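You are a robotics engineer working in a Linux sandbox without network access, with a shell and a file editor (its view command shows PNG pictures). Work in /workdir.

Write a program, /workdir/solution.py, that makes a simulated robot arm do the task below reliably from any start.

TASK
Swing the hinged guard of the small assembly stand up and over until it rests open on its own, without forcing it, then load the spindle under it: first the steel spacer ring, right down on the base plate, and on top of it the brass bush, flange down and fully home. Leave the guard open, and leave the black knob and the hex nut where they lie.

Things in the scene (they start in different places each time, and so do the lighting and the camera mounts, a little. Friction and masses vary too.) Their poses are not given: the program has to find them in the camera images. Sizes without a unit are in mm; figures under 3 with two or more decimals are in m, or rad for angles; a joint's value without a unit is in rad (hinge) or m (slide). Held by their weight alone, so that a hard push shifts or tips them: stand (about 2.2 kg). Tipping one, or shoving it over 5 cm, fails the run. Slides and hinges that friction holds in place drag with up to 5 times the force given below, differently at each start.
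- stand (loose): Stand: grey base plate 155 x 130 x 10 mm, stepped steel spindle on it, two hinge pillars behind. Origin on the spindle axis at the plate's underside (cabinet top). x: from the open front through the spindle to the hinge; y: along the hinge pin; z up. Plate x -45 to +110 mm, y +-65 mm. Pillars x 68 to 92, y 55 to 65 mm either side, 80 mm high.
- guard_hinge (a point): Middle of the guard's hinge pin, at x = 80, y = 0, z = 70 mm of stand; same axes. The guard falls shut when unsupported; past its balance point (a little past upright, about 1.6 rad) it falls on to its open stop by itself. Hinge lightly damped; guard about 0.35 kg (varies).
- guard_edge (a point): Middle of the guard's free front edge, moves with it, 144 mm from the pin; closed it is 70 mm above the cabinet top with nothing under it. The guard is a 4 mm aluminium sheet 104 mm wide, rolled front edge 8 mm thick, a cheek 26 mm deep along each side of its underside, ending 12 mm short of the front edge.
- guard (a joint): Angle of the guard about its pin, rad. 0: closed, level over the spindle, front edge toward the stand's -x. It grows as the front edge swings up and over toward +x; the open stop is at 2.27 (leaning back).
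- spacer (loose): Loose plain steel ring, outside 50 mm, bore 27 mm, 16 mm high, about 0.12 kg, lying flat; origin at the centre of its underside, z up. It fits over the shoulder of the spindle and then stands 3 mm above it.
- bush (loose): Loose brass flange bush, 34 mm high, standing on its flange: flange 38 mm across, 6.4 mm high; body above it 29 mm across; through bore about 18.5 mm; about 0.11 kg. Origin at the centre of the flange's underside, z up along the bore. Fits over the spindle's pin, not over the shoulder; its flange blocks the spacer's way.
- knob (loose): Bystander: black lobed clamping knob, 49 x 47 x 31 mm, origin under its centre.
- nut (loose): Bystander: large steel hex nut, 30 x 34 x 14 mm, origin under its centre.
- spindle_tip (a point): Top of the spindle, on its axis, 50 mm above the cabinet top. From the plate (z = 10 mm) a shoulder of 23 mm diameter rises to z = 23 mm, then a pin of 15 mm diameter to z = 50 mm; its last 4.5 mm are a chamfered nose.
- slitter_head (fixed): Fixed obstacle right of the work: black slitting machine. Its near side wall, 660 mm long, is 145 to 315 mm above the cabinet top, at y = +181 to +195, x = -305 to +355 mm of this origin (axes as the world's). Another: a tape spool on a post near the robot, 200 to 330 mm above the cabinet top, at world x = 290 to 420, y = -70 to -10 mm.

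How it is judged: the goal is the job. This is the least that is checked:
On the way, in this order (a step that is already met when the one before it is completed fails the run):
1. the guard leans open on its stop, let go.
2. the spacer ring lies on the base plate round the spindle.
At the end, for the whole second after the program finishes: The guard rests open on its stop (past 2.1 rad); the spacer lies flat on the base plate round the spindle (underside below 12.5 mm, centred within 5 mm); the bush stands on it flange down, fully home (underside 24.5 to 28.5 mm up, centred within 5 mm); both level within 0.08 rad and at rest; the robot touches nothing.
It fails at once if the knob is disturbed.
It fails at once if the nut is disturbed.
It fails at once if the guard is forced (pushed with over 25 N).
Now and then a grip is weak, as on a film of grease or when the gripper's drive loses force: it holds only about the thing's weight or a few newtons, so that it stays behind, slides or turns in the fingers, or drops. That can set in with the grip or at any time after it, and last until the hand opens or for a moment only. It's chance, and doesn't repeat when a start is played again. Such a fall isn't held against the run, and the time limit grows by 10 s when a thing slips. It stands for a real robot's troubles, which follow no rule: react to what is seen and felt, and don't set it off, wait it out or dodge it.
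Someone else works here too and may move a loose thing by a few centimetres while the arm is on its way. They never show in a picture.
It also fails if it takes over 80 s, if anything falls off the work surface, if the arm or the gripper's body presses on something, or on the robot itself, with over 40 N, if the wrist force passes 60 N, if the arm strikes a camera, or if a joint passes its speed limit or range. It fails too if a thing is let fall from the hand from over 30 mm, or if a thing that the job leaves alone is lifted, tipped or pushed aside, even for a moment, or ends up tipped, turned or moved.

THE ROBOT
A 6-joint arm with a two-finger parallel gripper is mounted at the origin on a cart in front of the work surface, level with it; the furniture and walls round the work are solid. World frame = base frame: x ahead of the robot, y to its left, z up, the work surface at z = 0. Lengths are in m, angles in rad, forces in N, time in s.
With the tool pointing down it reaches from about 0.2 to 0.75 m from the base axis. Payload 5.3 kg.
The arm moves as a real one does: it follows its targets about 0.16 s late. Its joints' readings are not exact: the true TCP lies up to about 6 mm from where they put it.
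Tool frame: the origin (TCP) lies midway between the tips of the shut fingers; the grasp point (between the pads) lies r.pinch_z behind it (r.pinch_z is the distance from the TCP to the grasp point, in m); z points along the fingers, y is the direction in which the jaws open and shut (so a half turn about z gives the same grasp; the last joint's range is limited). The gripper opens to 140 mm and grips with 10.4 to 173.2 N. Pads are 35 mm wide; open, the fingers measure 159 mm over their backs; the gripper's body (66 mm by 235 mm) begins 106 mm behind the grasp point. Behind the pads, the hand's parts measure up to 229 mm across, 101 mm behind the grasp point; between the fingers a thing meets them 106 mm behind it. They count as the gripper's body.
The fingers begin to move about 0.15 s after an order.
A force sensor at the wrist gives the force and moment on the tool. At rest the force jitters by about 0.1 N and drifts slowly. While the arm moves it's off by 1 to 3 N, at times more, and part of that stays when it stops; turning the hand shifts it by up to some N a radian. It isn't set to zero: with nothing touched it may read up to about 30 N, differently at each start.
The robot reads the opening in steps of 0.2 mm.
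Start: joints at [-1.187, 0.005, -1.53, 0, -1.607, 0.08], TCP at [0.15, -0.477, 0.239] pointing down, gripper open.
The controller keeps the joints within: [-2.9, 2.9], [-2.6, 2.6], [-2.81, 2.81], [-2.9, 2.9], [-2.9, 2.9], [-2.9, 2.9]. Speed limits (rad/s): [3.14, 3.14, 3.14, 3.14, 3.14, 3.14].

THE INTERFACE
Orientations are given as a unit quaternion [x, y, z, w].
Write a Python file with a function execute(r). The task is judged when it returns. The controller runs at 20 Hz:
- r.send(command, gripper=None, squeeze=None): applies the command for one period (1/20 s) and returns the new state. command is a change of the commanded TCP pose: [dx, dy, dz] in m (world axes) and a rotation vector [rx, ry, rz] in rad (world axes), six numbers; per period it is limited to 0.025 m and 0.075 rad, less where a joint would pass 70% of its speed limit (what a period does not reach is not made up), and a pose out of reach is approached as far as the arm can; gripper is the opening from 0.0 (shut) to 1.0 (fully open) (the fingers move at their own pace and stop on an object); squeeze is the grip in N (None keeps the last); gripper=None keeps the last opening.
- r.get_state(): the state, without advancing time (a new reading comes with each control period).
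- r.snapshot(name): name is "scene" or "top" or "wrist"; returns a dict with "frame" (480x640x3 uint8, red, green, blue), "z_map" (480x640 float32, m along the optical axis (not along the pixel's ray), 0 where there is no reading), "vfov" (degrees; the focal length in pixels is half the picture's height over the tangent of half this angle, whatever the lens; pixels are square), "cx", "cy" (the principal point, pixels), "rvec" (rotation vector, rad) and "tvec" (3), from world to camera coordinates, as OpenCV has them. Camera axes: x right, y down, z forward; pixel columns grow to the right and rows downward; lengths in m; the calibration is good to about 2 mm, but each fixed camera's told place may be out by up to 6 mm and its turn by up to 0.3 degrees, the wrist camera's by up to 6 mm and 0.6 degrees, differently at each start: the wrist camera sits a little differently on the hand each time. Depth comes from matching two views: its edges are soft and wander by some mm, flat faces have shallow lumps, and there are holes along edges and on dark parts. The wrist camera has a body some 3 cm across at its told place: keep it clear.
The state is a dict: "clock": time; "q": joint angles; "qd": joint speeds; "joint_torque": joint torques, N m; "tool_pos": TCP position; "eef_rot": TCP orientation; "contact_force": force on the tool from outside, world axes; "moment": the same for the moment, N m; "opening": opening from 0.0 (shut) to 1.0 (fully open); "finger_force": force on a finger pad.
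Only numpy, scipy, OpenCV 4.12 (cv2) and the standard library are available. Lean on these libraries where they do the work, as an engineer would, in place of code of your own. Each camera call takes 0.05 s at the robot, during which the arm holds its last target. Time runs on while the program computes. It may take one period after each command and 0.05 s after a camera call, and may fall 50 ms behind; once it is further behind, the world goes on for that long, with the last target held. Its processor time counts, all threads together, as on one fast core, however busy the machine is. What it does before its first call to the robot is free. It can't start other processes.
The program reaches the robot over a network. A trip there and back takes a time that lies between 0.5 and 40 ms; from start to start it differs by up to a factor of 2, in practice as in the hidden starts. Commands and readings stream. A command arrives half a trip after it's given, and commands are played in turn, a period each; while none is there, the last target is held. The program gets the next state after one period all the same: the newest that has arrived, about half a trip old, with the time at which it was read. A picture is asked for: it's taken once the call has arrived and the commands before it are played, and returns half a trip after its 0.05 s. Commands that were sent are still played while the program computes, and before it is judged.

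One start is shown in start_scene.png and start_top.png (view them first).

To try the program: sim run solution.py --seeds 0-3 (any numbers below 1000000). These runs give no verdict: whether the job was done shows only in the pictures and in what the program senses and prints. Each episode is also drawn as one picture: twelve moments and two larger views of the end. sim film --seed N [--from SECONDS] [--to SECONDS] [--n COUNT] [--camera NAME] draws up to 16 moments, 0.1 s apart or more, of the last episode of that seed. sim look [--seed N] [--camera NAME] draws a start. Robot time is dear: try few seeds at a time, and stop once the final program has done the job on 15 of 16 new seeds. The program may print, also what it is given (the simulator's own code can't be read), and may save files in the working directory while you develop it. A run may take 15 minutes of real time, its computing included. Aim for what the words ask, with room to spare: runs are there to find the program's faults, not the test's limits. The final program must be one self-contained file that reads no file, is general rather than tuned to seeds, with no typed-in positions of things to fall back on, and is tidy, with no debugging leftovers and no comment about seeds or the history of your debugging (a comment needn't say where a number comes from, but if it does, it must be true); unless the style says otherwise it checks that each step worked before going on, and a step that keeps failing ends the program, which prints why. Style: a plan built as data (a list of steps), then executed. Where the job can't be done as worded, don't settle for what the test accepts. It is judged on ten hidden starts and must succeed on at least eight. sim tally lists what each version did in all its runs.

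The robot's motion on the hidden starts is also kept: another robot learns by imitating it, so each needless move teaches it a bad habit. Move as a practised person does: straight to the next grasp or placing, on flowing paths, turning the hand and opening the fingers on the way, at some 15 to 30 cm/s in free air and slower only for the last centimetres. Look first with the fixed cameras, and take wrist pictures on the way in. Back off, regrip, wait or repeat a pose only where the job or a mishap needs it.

View /workdir/start_scene.png

View /workdir/start_top.png

```bash
cd /workdir; ls -la; sim --help; sim run --help; sim look --help; sim film --help; nproc; python3 -c "import matplotlib; print(matplotlib.__version__)"
```

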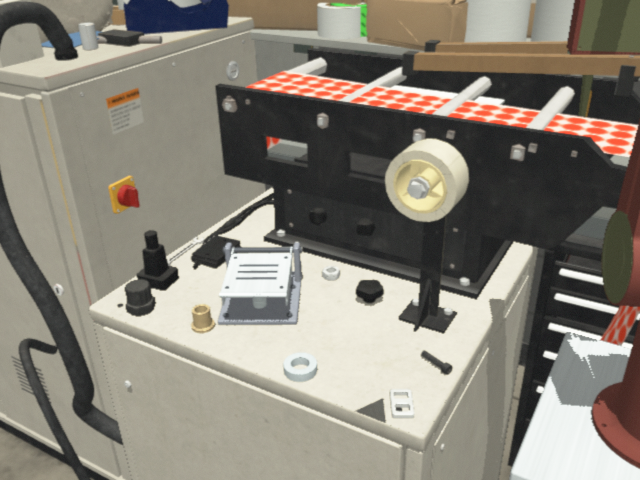

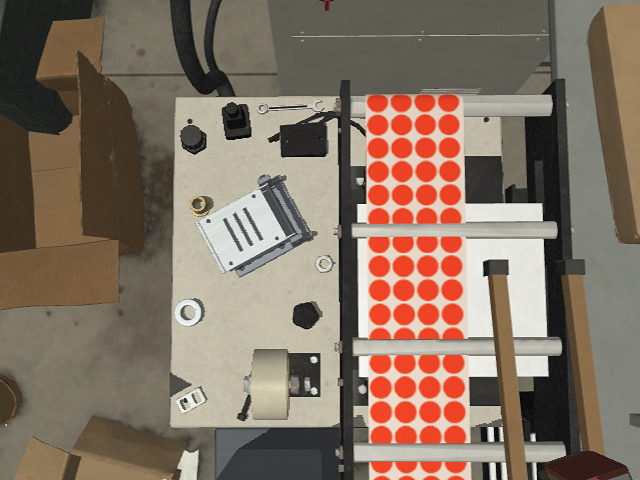

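```text
total 924
drwxr-xr-x  3 agent agent   4096 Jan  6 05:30 .
drwxr-xr-x 23 root  root    4096 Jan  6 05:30 ..
drwxr-xr-x  2 agent agent   4096 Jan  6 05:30 pics
-rw-r--r--  1 agent agent 449646 Jan  1  1970 start_scene.png
-rw-r--r--  1 agent agent 480486 Jan  1  1970 start_top.png
usage: sim [-h] {run,look,film,tally} ...

positional arguments:
  {run,look,film,tally}

options:
  -h, --help            show this help message and exit
usage: sim run [-h] [--seeds SEEDS] [--film] program

positional arguments:
  program

options:
  -h, --help     show this help message and exit
  --seeds SEEDS
  --film
usage: sim look [-h] [--seed SEED] [--camera CAMERA]

options:
  -h, --help       show this help message and exit
  --seed SEED
  --camera CAMERA
usage: sim film [-h] [--seed SEED] [--from START] [--to STOP] [--n N]
                [--camera CAMERA]

options:
  -h, --help       show this help message and exit
  --seed SEED
  --from START
  --to STOP
  --n N
  --camera CAMERA
4
Traceback (most recent call last):
  File "<string>", line 1, in <module>
    import matplotlib; print(matplotlib.__version__)
    ^^^^^^^^^^^^^^^^^
ModuleNotFoundError: No module named 'matplotlib'
```

```bash
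cd /workdir; mkdir -p d; cat > grab.py <<'E'
import numpy as np, pickle, os, time
def execute(r):
    s=r.get_state()
    out={'s':s,'pz':r.pinch_z}
    for n in ('scene','top','wrist'): out[n]=r.snapshot(n)
    out['top2']=r.snapshot('top')
    i=len([f for f in os.listdir('d') if f.startswith('g')])
    pickle.dump(out,open('d/g%d_%d.pk'%(i,os.getpid()),'wb'))
    print(s,r.pinch_z,[a for a in dir(r) if a[0]!='_'])
    for n in ('scene','top','wrist'): print(n,{k:v for k,v in out[n].items() if k not in('frame','z_map')})
E
time sim run grab.py --seeds 0-7; ls d pics; python3 -c "import cv2,scipy,numpy;print(cv2.__version__,scipy.__version__,numpy.__version__)"
```

```text
seed 0: ran (1.52 s)
  peaks (forces smoothed over 0.04 s; joint_speed as a share of its limit): {'wrist_N': 0.05, 'joint_speed': 0.0}
  printed:
    {'clock': 0.0, 'q': array([-1.18680859e+00,  5.59537539e-03, -1.53022556e+00,  1.64505034e-04,
           -1.60670025e+00,  8.01774275e-02]), 'qd': array([ 0.00062123, -0.00036871, -0.00129895, -0.00059898, -0.00079668,
           -0.00014228]), 'joint_torque': array([ 5.06288178e-03, -2.84842189e+01,  3.43528253e+01, -2.13042807e+00,
            3.21143371e-03,  2.54653866e-03]), 'tool_pos': array([ 0.14955572, -0.47684027,  0.23804089]), 'eef_rot': array([ 8.05966331e-01, -5.91961190e-01, -3.51791842e-04, -3.13910994e-04]), 'contact_force': array([  5.18972509,   9.95600163, -16.67511248]), 'moment': array([ 0.33369634, -0.01316718,  0.09650511]), 'finger_force': 0.0, 'opening': 0.9994297933000713} 0.0115 ['Unreachable', 'get_state', 'pinch_z', 'send', 'snapshot']
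    scene {'vfov': 41.37404315255914, 'cx': 324.94240657458136, 'cy': 249.26702806503997, 'rvec': array([ 0.58706776, -2.42572233,  1.42854999]), 'tvec': array([0.42084072, 0.22393997, 0.81196839])}
    top {'vfov': 34.933963207515454, 'cx': 308.1428234287775, 'cy': 251.5249908445904, 'rvec': array([ 2.16613388, -2.16015627,  0.1260112 ]), 'tvec': array([-0.09317946,  0.57780333,  1.32005285])}
    wrist {'vfov': 50.22724270286328, 'cx': 329.141200231282, 'cy': 239.75312904646015, 'rvec': array([-0.46573777,  3.02940962,  0.44578747]), 'tvec': array([0.0155642 , 0.44065501, 0.59888514])}
seed 1: ran (1.51 s)
  peaks (forces smoothed over 0.04 s; joint_speed as a share of its limit): {'wrist_N': 0.05, 'joint_speed': 0.0}
  printed:
    {'clock': 0.0, 'q': array([-1.18679803e+00,  5.60505143e-03, -1.53024028e+00,  1.53995532e-04,
           -1.60669727e+00,  8.02053544e-02]), 'qd': array([-0.00019736,  0.00020834, -0.00112436, -0.00015558,  0.00148119,
            0.00089058]), 'joint_torque': array([ 6.44533694e-03, -2.84925786e+01,  3.43559805e+01, -2.12948132e+00,
            1.02561175e-02,  5.93317569e-03]), 'tool_pos': array([ 0.14955472, -0.4768358 ,  0.23802935]), 'eef_rot': array([ 8.05961076e-01, -5.91968337e-01, -3.63668566e-04, -3.15063804e-04]), 'contact_force': array([ 1.47746097, -9.50464407, -4.30026203]), 'moment': array([ 0.02789695, -0.00257859,  0.02258495]), 'finger_force': 0.0, 'opening': 0.9994297933000713} 0.0115 ['Unreachable', 'get_state', 'pinch_z', 'send', 'snapshot']
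    scene {'vfov': 41.37404315255914, 'cx': 324.94240657458136, 'cy': 249.26702806503997, 'rvec': array([ 0.65129074, -2.40979697,  1.41785105]), 'tvec': array([0.45881364, 0.23330491, 0.80903095])}
    top {'vfov': 34.933963207515454, 'cx': 308.1428234287775, 'cy': 251.5249908445904, 'rvec': array([ 2.15718795, -2.19862786,  0.10442824]), 'tvec': array([-0.09868397,  0.54671061,  1.32889114])}
    wrist {'vfov': 50.22724270286328, 'cx': 329.141200231282, 'cy': 239.75312904646015, 'rvec': array([-0.46573777,  3.02940962,  0.44578747]), 'tvec': array([0.01556047, 0.44065487, 0.59888412])}
seed 2: ran (1.52 s)
  peaks (forces smoothed over 0.04 s; joint_speed as a share of its limit): {'wrist_N': 0.05, 'joint_speed': 0.0}
  printed:
    {'clock': 0.0, 'q': array([-1.18678382e+00,  5.60541282e-03, -1.53023349e+00,  1.63520456e-04,
           -1.60670875e+00,  8.02138249e-02]), 'qd': array([-0.00034497, -0.00053073,  0.00063924,  0.00032078,  0.00090761,
           -0.00101269]), 'joint_torque': array([ 5.08578360e-03, -2.84981981e+01,  3.43525761e+01, -2.13055516e+00,
            3.78989676e-03, -4.59566347e-03]), 'tool_pos': array([ 0.14956449, -0.47683018,  0.23803202]), 'eef_rot': array([ 8.05962874e-01, -5.91965886e-01, -3.63322730e-04, -3.20437938e-04]), 'contact_force': array([ -0.38818907,  -3.61092831, -14.31366957]), 'moment': array([ 0.07539132, -0.21733535,  0.0534893 ]), 'finger_force': 0.0, 'opening': 0.9994297933000713} 0.0115 ['Unreachable', 'get_state', 'pinch_z', 'send', 'snapshot']
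    scene {'vfov': 41.37404315255914, 'cx': 324.94240657458136, 'cy': 249.26702806503997, 'rvec': array([ 0.64621097, -2.42218123,  1.42236545]), 'tvec': array([0.42126831, 0.23879303, 0.81316783])}
    top {'vfov': 34.933963207515454, 'cx': 308.1428234287775, 'cy': 251.5249908445904, 'rvec': array([ 2.12979849, -2.19387818,  0.11547992]), 'tvec': array([-0.0870846 ,  0.56523655,  1.34824457])}
    wrist {'vfov': 50.22724270286328, 'cx': 329.141200231282, 'cy': 239.75312904646015, 'rvec': array([-0.46573777,  3.02940962,  0.44578747]), 'tvec': array([0.01555265, 0.44065722, 0.59888528])}
seed 3: ran (1.51 s)
  peaks (forces smoothed over 0.04 s; joint_speed as a share of its limit): {'wrist_N': 0.05, 'joint_speed': 0.0}
  printed:
    {'clock': 0.0, 'q': array([-1.18679406e+00,  5.60351307e-03, -1.53024404e+00,  1.62320594e-04,
           -1.60668306e+00,  8.01997912e-02]), 'qd': array([-5.39917583e-04,  5.91113506e-04,  1.60268710e-05,  5.56413127e-04,
           -4.35001028e-05, -7.34709698e-04]), 'joint_torque': array([-2.49930734e-04, -2.85076393e+01,  3.43511399e+01, -2.12340297e+00,
            6.79821998e-03, -9.17710913e-04]), 'tool_pos': array([ 0.14956165, -0.47683812,  0.23802779]), 'eef_rot': array([ 8.05963987e-01, -5.91964378e-01, -3.56380196e-04, -3.15452049e-04]), 'contact_force': array([ 4.70333080e+00, -7.97224683e-04,  4.74613111e-01]), 'moment': array([-0.00772492, -0.05992904,  0.04155466]), 'finger_force': 0.0, 'opening': 0.9994297933000713} 0.0115 ['Unreachable', 'get_state', 'pinch_z', 'send', 'snapshot']
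    scene {'vfov': 41.37404315255914, 'cx': 324.94240657458136, 'cy': 249.26702806503997, 'rvec': array([ 0.67374023, -2.41460588,  1.43703198]), 'tvec': array([0.43181147, 0.25496652, 0.81728782])}
    top {'vfov': 34.933963207515454, 'cx': 308.1428234287775, 'cy': 251.5249908445904, 'rvec': array([ 2.15606095, -2.18351644,  0.10246548]), 'tvec': array([-0.09746429,  0.55993297,  1.34922015])}
    wrist {'vfov': 50.22724270286328, 'cx': 329.141200231282, 'cy': 239.75312904646015, 'rvec': array([-0.46573777,  3.02940962,  0.44578747]), 'tvec': array([0.01556066, 0.44065498, 0.5988843 ])}
seed 4: ran (1.51 s)
  peaks (forces smoothed over 0.04 s; joint_speed as a share of its limit): {'wrist_N': 0.05, 'joint_speed': 0.0}
  printed:
    {'clock': 0.0, 'q': array([-1.18679554e+00,  5.60549594e-03, -1.53023647e+00,  1.70786524e-04,
           -1.60669506e+00,  8.01990714e-02]), 'qd': array([-0.00010009,  0.00027998, -0.00045022, -0.0006347 , -0.00035601,
            0.0001393 ]), 'joint_torque': array([ 3.97399608e-03, -2.85031444e+01,  3.43511114e+01, -2.12802705e+00,
           -1.91140081e-03, -3.49206752e-03]), 'tool_pos': array([ 0.14956354, -0.47683509,  0.23803009]), 'eef_rot': array([ 8.05963849e-01, -5.91964563e-01, -3.56890721e-04, -3.20740130e-04]), 'contact_force': array([-11.72607411,  -0.9972235 ,  -3.53748953]), 'moment': array([-0.05391513,  0.32383292,  0.09523821]), 'finger_force': 0.0, 'opening': 0.9994297933000713} 0.0115 ['Unreachable', 'get_state', 'pinch_z', 'send', 'snapshot']
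    scene {'vfov': 41.37404315255914, 'cx': 324.94240657458136, 'cy': 249.26702806503997, 'rvec': array([ 0.65088001, -2.42989702,  1.41943008]), 'tvec': array([0.44258237, 0.24377426, 0.83387546])}
    top {'vfov': 34.933963207515454, 'cx': 308.1428234287775, 'cy': 251.5249908445904, 'rvec': array([ 2.12899513, -2.19936153,  0.13398244]), 'tvec': array([-0.094811  ,  0.58502117,  1.31005023])}
    wrist {'vfov': 50.22724270286328, 'cx': 329.141200231282, 'cy': 239.75312904646015, 'rvec': array([-0.46573777,  3.02940962,  0.44578747]), 'tvec': array([0.01556155, 0.4406544 , 0.59888375])}
seed 5: ran (1.51 s)
  peaks (forces smoothed over 0.04 s; joint_speed as a share of its limit): {'wrist_N': 0.05, 'joint_speed': 0.0}
  printed:
    {'clock': 0.0, 'q': array([-1.18679326e+00,  5.59430067e-03, -1.53023922e+00,  1.46219576e-04,
           -1.60669306e+00,  8.01858049e-02]), 'qd': array([ 0.00035094,  0.00124896, -0.00069062, -0.00116285,  0.00055518,
           -0.0001609 ]), 'joint_torque': array([ 4.60458153e-03, -2.85148286e+01,  3.43447260e+01, -2.12508873e+00,
           -3.62243462e-03,  2.96449811e-03]), 'tool_pos': array([ 0.1495548 , -0.47683854,  0.23803565]), 'eef_rot': array([ 8.05968195e-01, -5.91958652e-01, -3.58892109e-04, -3.07550731e-04]), 'contact_force': array([  2.27049973, -11.70742554,  -2.29196545]), 'moment': array([-0.7974336 , -0.08421649, -0.36486495]), 'finger_force': 0.0, 'opening': 0.9994297933000713} 0.0115 ['Unreachable', 'get_state', 'pinch_z', 'send', 'snapshot']
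    scene {'vfov': 41.37404315255914, 'cx': 324.94240657458136, 'cy': 249.26702806503997, 'rvec': array([ 0.63871634, -2.37929369,  1.44876706]), 'tvec': array([0.45968392, 0.24954634, 0.81022601])}
    top {'vfov': 34.933963207515454, 'cx': 308.1428234287775, 'cy': 251.5249908445904, 'rvec': array([ 2.13813587, -2.18065727,  0.13551624]), 'tvec': array([-0.09613467,  0.56959952,  1.34005904])}
    wrist {'vfov': 50.22724270286328, 'cx': 329.141200231282, 'cy': 239.75312904646015, 'rvec': array([-0.46573777,  3.02940962,  0.44578747]), 'tvec': array([0.01555492, 0.4406572 , 0.59888581])}
seed 6: ran (1.52 s)
  peaks (forces smoothed over 0.04 s; joint_speed as a share of its limit): {'wrist_N': 0.05, 'joint_speed': 0.0}
  printed:
    {'clock': 0.0, 'q': array([-1.18680954e+00,  5.59256651e-03, -1.53023960e+00,  1.57791047e-04,
           -1.60671226e+00,  8.02120025e-02]), 'qd': array([-6.10637599e-04,  1.02025359e-03, -2.63117994e-05, -7.28167282e-04,
           -1.88883122e-04,  2.27606913e-04]), 'joint_torque': array([ 1.99162916e-03, -2.85038173e+01,  3.43521543e+01, -2.12205281e+00,
            9.89106581e-03,  2.84718220e-03]), 'tool_pos': array([ 0.14954851, -0.47683138,  0.2380357 ]), 'eef_rot': array([ 8.05955742e-01, -5.91975598e-01, -3.63449010e-04, -3.17158672e-04]), 'contact_force': array([-5.18931778, 13.25487021,  1.47396605]), 'moment': array([ 0.41229009,  0.19930002, -0.37486282]), 'finger_force': 0.0, 'opening': 0.9994297933000713} 0.0115 ['Unreachable', 'get_state', 'pinch_z', 'send', 'snapshot']
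    scene {'vfov': 41.37404315255914, 'cx': 324.94240657458136, 'cy': 249.26702806503997, 'rvec': array([ 0.60579818, -2.41576975,  1.42486036]), 'tvec': array([0.45852891, 0.24246949, 0.83220993])}
    top {'vfov': 34.933963207515454, 'cx': 308.1428234287775, 'cy': 251.5249908445904, 'rvec': array([ 2.18961636, -2.13836004,  0.11349112]), 'tvec': array([-0.12715385,  0.55339197,  1.34906953])}
    wrist {'vfov': 50.22724270286328, 'cx': 329.141200231282, 'cy': 239.75312904646015, 'rvec': array([-0.46573777,  3.02940962,  0.44578747]), 'tvec': array([0.01556087, 0.4406546 , 0.59888386])}
seed 7: ran (1.51 s)
  peaks (forces smoothed over 0.04 s; joint_speed as a share of its limit): {'wrist_N': 0.05, 'joint_speed': 0.0}
  printed:
    {'clock': 0.0, 'q': array([-1.18680567e+00,  5.60585604e-03, -1.53024185e+00,  1.42164980e-04,
           -1.60669498e+00,  8.01892240e-02]), 'qd': array([-4.42746807e-04,  4.43845739e-05, -5.09732135e-05,  2.87251909e-07,
            1.17189284e-03, -8.26530745e-04]), 'joint_torque': array([ 3.80846060e-03, -2.84966297e+01,  3.43469871e+01, -2.11597307e+00,
           -1.09492944e-03, -8.86921659e-03]), 'tool_pos': array([ 0.14954649, -0.47683912,  0.23802881]), 'eef_rot': array([ 8.05963466e-01, -5.91965084e-01, -3.66807217e-04, -3.10060766e-04]), 'contact_force': array([ 2.7868708 , -9.30798159,  1.02846759]), 'moment': array([-0.21577297, -0.07720706, -0.09185257]), 'finger_force': 0.0, 'opening': 0.9994297933000713} 0.0115 ['Unreachable', 'get_state', 'pinch_z', 'send', 'snapshot']
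    scene {'vfov': 41.37404315255914, 'cx': 324.94240657458136, 'cy': 249.26702806503997, 'rvec': array([ 0.63603906, -2.37714337,  1.45293751]), 'tvec': array([0.43034406, 0.25179818, 0.80132144])}
    top {'vfov': 34.933963207515454, 'cx': 308.1428234287775, 'cy': 251.5249908445904, 'rvec': array([ 2.16818127, -2.19981923,  0.13523719]), 'tvec': array([-0.11989383,  0.55661771,  1.31939406])}
    wrist {'vfov': 50.22724270286328, 'cx': 329.141200231282, 'cy': 239.75312904646015, 'rvec': array([-0.46573777,  3.02940962,  0.44578747]), 'tvec': array([0.01555928, 0.44065297, 0.59888136])}
8 run
d:
g0_868.pk
g1_869.pk
g2_865.pk
g3_863.pk
g4_902.pk
g5_899.pk
g6_905.pk
g7_908.pk

pics:
4.12.0 1.16.1 2.3.5

real	0m12.171s
user	0m0.026s
sys	0m0.000s
```

```bash
cd /workdir; cat > u.py <<'E'
import numpy as np, pickle, glob, cv2
from scipy.spatial.transform import Rotation as Rot
def load(i): return pickle.load(open(glob.glob('d/g%d_*'%i)[0],'rb'))
def cloud(s):
    f=240/np.tan(np.radians(s['vfov'])/2); v,u=np.mgrid[:480,:640]; z=s['z_map']
    P=np.dstack([(u-s['cx'])/f*z,(v-s['cy'])/f*z,z]); R=Rot.from_rotvec(s['rvec']).as_matrix()
    return (P-s['tvec'])@R
def campos(s): return -Rot.from_rotvec(s['rvec']).as_matrix().T@s['tvec']
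def hcol(s,lo=-.01,hi=.09):
    W=cloud(s); h=np.clip((W[...,2]-lo)/(hi-lo),0,1); c=cv2.applyColorMap((h*255).astype('u1'),cv2.COLORMAP_TURBO); c[s['z_map']==0]=0; return c
E
cat > v.py <<'E'
from u import *
T=[];H=[];S=[]
for i in range(8):
    d=load(i); t=d['top']
    T.append(cv2.resize(t['frame'][80:440,160:360,::-1],None,fx=2,fy=2)); H.append(cv2.resize(hcol(t)[80:440,160:360],None,fx=2,fy=2,interpolation=0))
    print(campos(t),campos(d['scene']),campos(d['wrist']))
cv2.imwrite('a.png',np.vstack([np.hstack(T[:4]),np.hstack(T[4:])]))
cv2.imwrite('b.png',np.vstack([np.hstack(H[:4]),np.hstack(H[4:])]))
d=load(0)
cv2.imwrite('c.png',np.vstack([np.hstack([d[n]['frame'][...,::-1],hcol(d[n])]) for n in('scene','wrist')]))
s=d['s'];R=Rot.from_quat(s['eef_rot']).as_matrix();w=d['wrist']
print(R); print(R.T@(campos(w)-s['tool_pos'])); print(R.T@Rot.from_rotvec(w['rvec']).as_matrix().T)
E
python3 v.py
```

View /workdir/a.png

View /workdir/b.png

View /workdir/c.png

```text
[ 0.42451652 -0.10812331  1.39696611] [0.08122497 0.73666957 0.60839864] [ 0.19346407 -0.56235864  0.44654873]
[ 0.40926621 -0.10769718  1.40204921] [0.07167199 0.72499344 0.60413464] [ 0.19345716 -0.56236336  0.44654902]
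[ 0.42299429 -0.10017262  1.37318024] [0.09250805 0.74367825 0.59821162] [ 0.19346384 -0.56235855  0.44654858]
[ 0.42321806 -0.08948202  1.37766399] [0.07633694 0.72529341 0.59554247] [ 0.19346753 -0.56235784  0.44654953]
[ 0.39960348 -0.10178136  1.39978618] [0.0832397  0.75295319 0.59680945] [ 0.19345936 -0.56236281  0.44654953]
[ 0.42518436 -0.10196589  1.36977798] [0.08771312 0.74747922 0.61986655] [ 0.1934647  -0.56235769  0.44654837]
[ 0.40738354 -0.12050502  1.40068432] [0.09406322 0.75316608 0.62089174] [ 0.19346412 -0.5623581   0.44654841]
[ 0.42431426 -0.091247    1.36990141] [0.06240656 0.73196181 0.59249617] [ 0.19346192 -0.56235641  0.44654649]
[[ 2.99156096e-01 -9.54204166e-01 -2.00986456e-04]
 [-9.54203716e-01 -2.99156151e-01  9.30414745e-04]
 [-9.47931960e-04 -8.65572187e-05 -9.99999547e-01]]
[ 0.09454001 -0.01632594 -0.20860924]
[[ 1.29407960e-03 -9.57877571e-01 -2.87173960e-01]
 [ 9.99999147e-01  1.18793315e-03  5.43865378e-04]
 [-1.79812980e-04 -2.87174419e-01  9.57878291e-01]]
```

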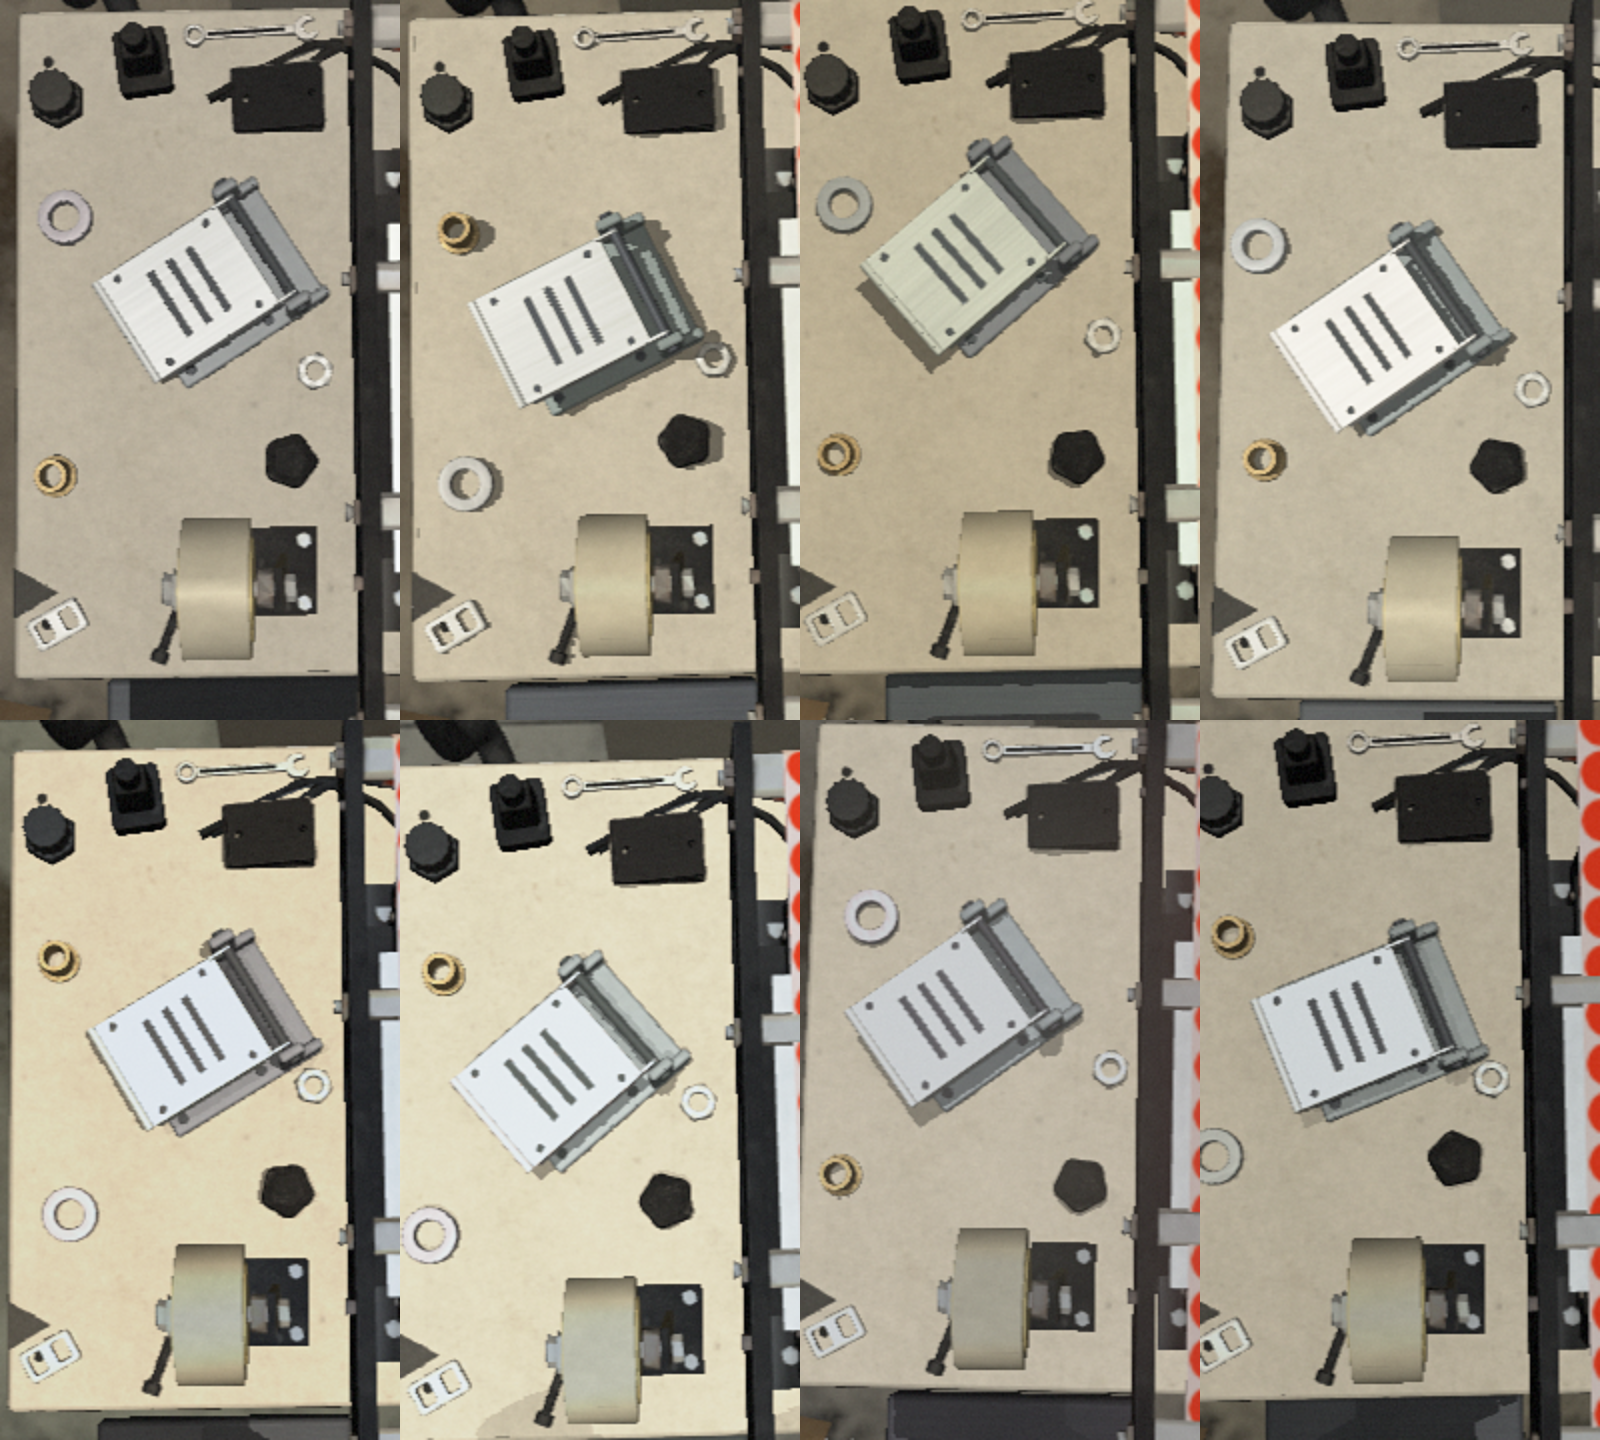

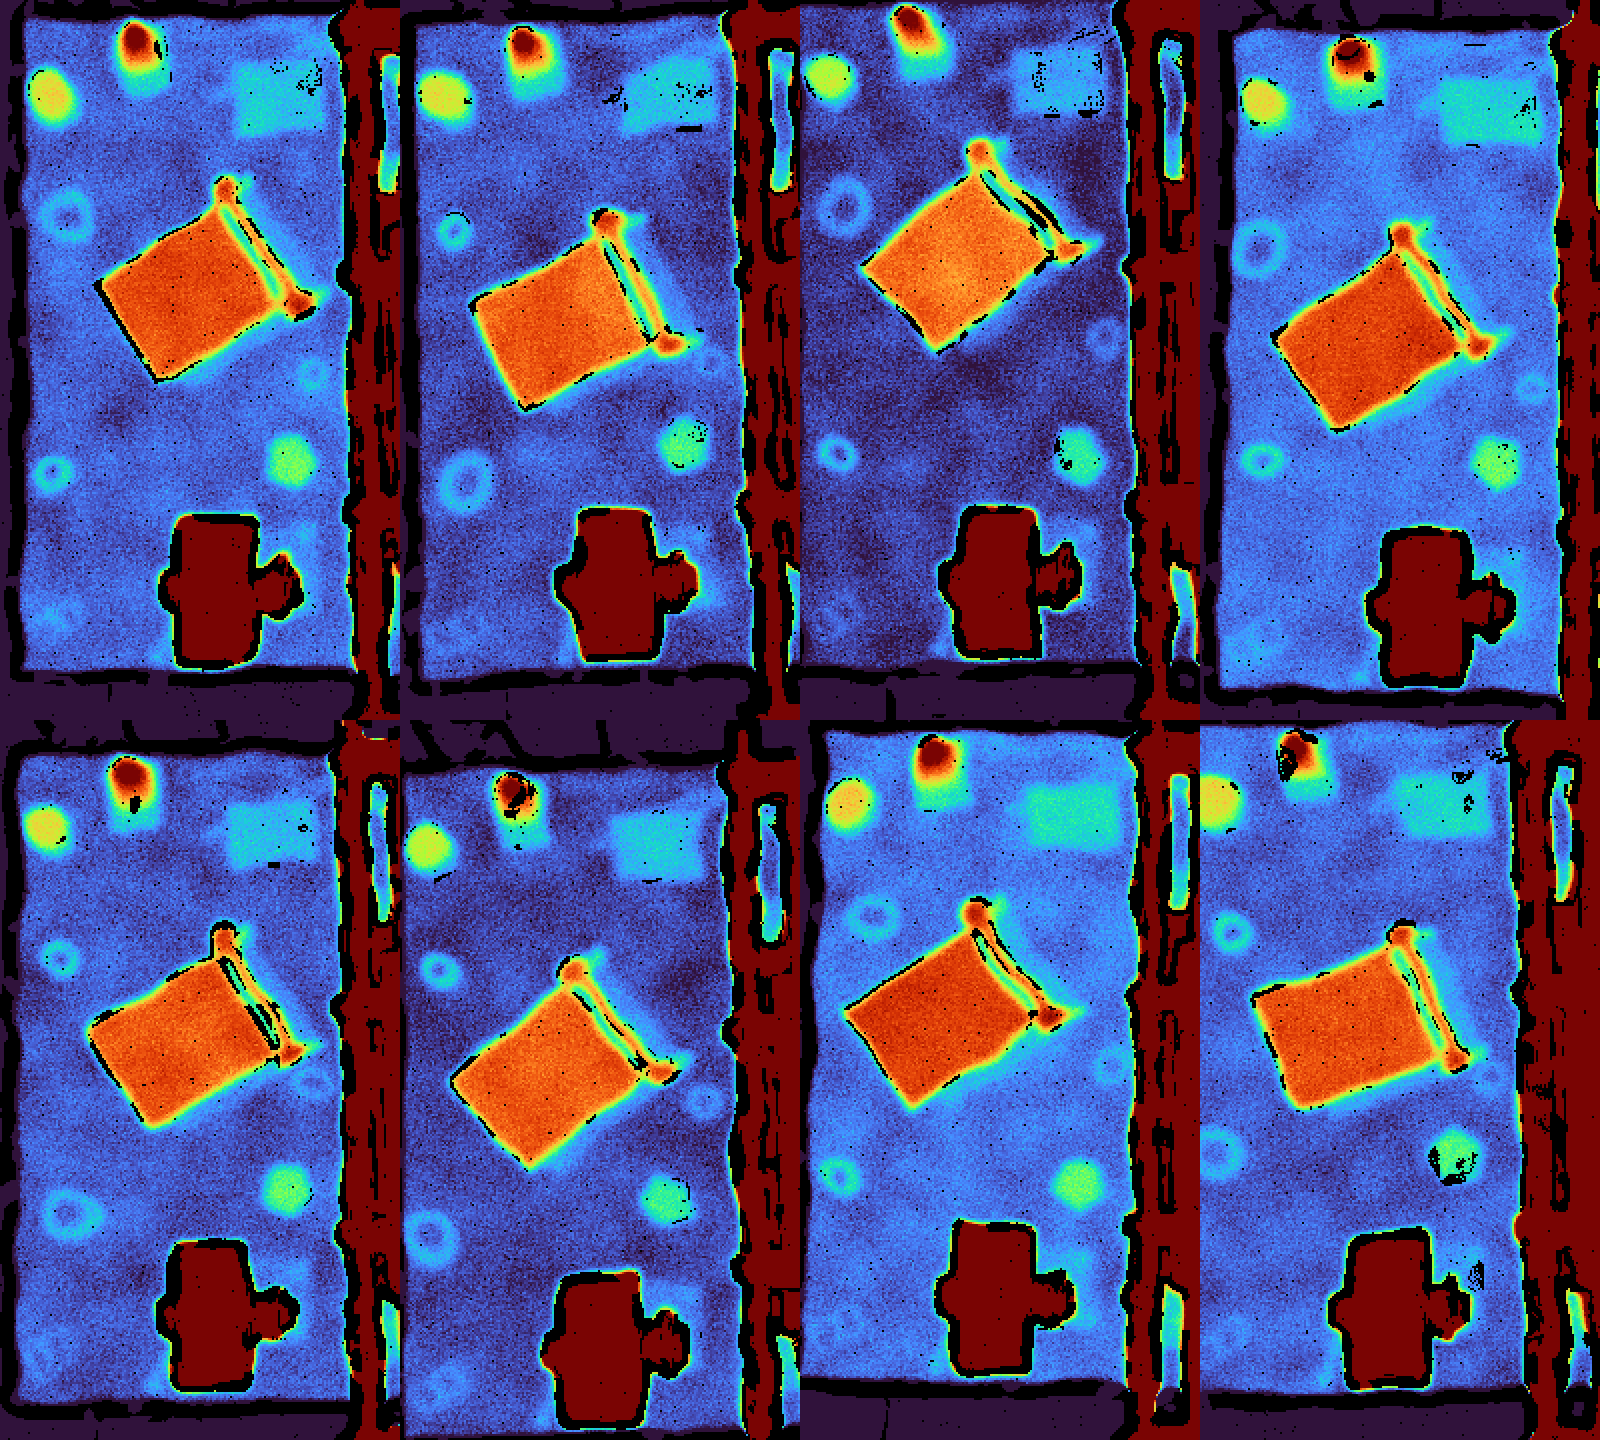

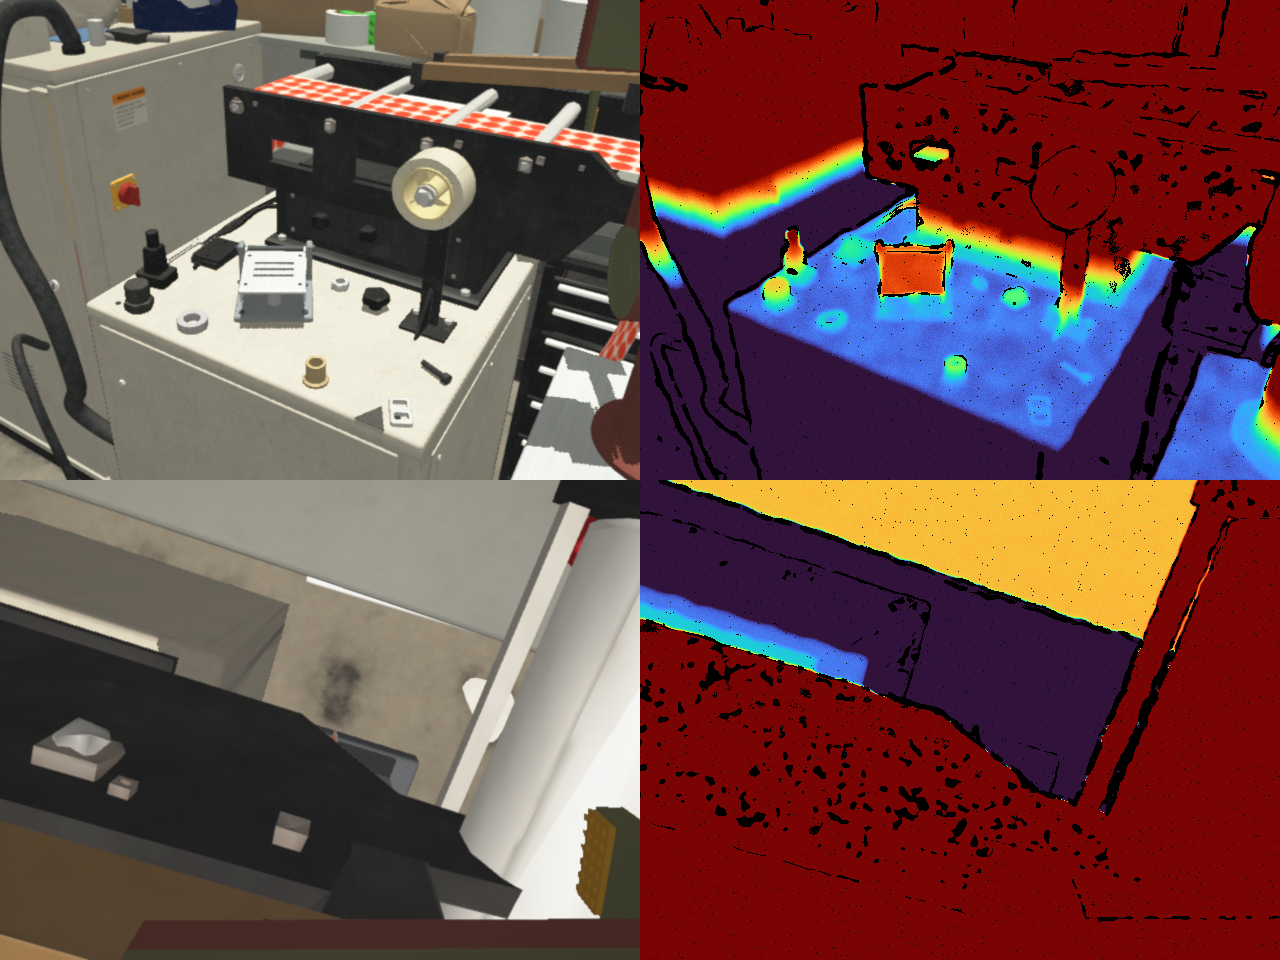

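```bash
cd /workdir; cat > v.py <<'E'
from u import *
res=.002
x0,x1,y0,y1=-.2,1.0,-.9,.5
Hm=np.full((int((x1-x0)/res),int((y1-y0)/res)),-1.);C=np.zeros(Hm.shape+(3,),'u1')
for i in (0,):
  d=load(i)
  for n in('top','scene','wrist'):
    W=cloud(d[n]);m=d[n]['z_map']>0;P=W[m];c=d[n]['frame'][m][:,::-1]
    a=((x1-P[:,0])/res).astype(int);b=((y1-P[:,1])/res).astype(int);k=(a>=0)&(a<Hm.shape[0])&(b>=0)&(b<Hm.shape[1])
    o=np.argsort(P[k,2]);a=a[k][o];b=b[k][o];z=P[k,2][o];c=c[k][o]
    u=z>Hm[a,b];Hm[a[u],b[u]]=z[u];C[a[u],b[u]]=c[u]
h=cv2.applyColorMap((np.clip(Hm/.6,0,1)*255).astype('u1'),cv2.COLORMAP_TURBO);h[Hm<-.05]=0
for im in(h,C):
  for x in np.arange(-.2,1,.1): cv2.line(im,(0,int((x1-x)/res)),(700,int((x1-x)/res)),(128,128,128));cv2.putText(im,'%.1f'%x,(0,int((x1-x)/res)),0,.4,(255,255,255))
  for y in np.arange(-.9,.5,.1): cv2.line(im,(int((y1-y)/res),0),(int((y1-y)/res),700),(128,128,128));cv2.putText(im,'%.1f'%y,(int((y1-y)/res),10),0,.4,(255,255,255))
cv2.imwrite('a.png',np.hstack([h,C]))
d=load(0);w=d['wrist'];s=d['s'];R=Rot.from_quat(s['eef_rot']).as_matrix()
T=(cloud(w)-s['tool_pos'])@R
for (u,v) in[(595,335),(590,370),(595,400),(605,420),(630,380),(400,445),(400,470),(200,450)]: print(u,v,T[v,u],cloud(w)[v,u],w['z_map'][v,u])
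for (u,v) in[(100,230),(300,300),(200,390),(550,150),(500,100)]: print(u,v,cloud(w)[v,u])
cv2.imwrite('b.png',cv2.resize(d['scene']['frame'][200:400,140:440,::-1],None,fx=4,fy=4,interpolation=cv2.INTER_CUBIC))
E
python3 v.py
```

View /workdir/a.png

View /workdir/b.png

```text
595 335 [ 0.01704454  0.0703929  -0.05778845] [ 0.08750304 -0.51421432  0.29579396] 0.1667698
590 370 [ 0.00479763  0.07005359 -0.05885018] [ 0.08416329 -0.50242775  0.29686733] 0.1692696
595 400 [-0.00397976  0.07107924 -0.06276488] [ 0.08055958 -0.49436282  0.30079026] 0.16804099
605 420 [-0.00876857  0.07307585 -0.06670286] [ 0.07722259 -0.49039427  0.3047326 ] 0.1656452
630 380 [ 0.01194192  0.07224304 -0.07629197] [ 0.08421487 -0.50991608  0.31430215] 0.15051202
400 445 [ 0.0328114  -0.00350032 -0.13107694] [ 0.16274374 -0.50722169  0.36907387] 0.09200033
400 470 [ 0.03327207 -0.0044206  -0.13786694] [ 0.16376105 -0.50739228  0.37586351] 0.08536354
200 450 [ 0.03259832 -0.03917884 -0.13218471] [ 0.19672481 -0.49634596  0.37018493] 0.09098101
100 230 [ 0.19346407 -0.56235864  0.44654873]
300 300 [ 0.17929988 -0.47689427  0.24885067]
200 390 [ 0.19346407 -0.56235864  0.44654873]
550 150 [ 0.10716185 -0.56523661  0.25219279]
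500 100 [ 0.07058542 -0.59051385  0.05644593]
```

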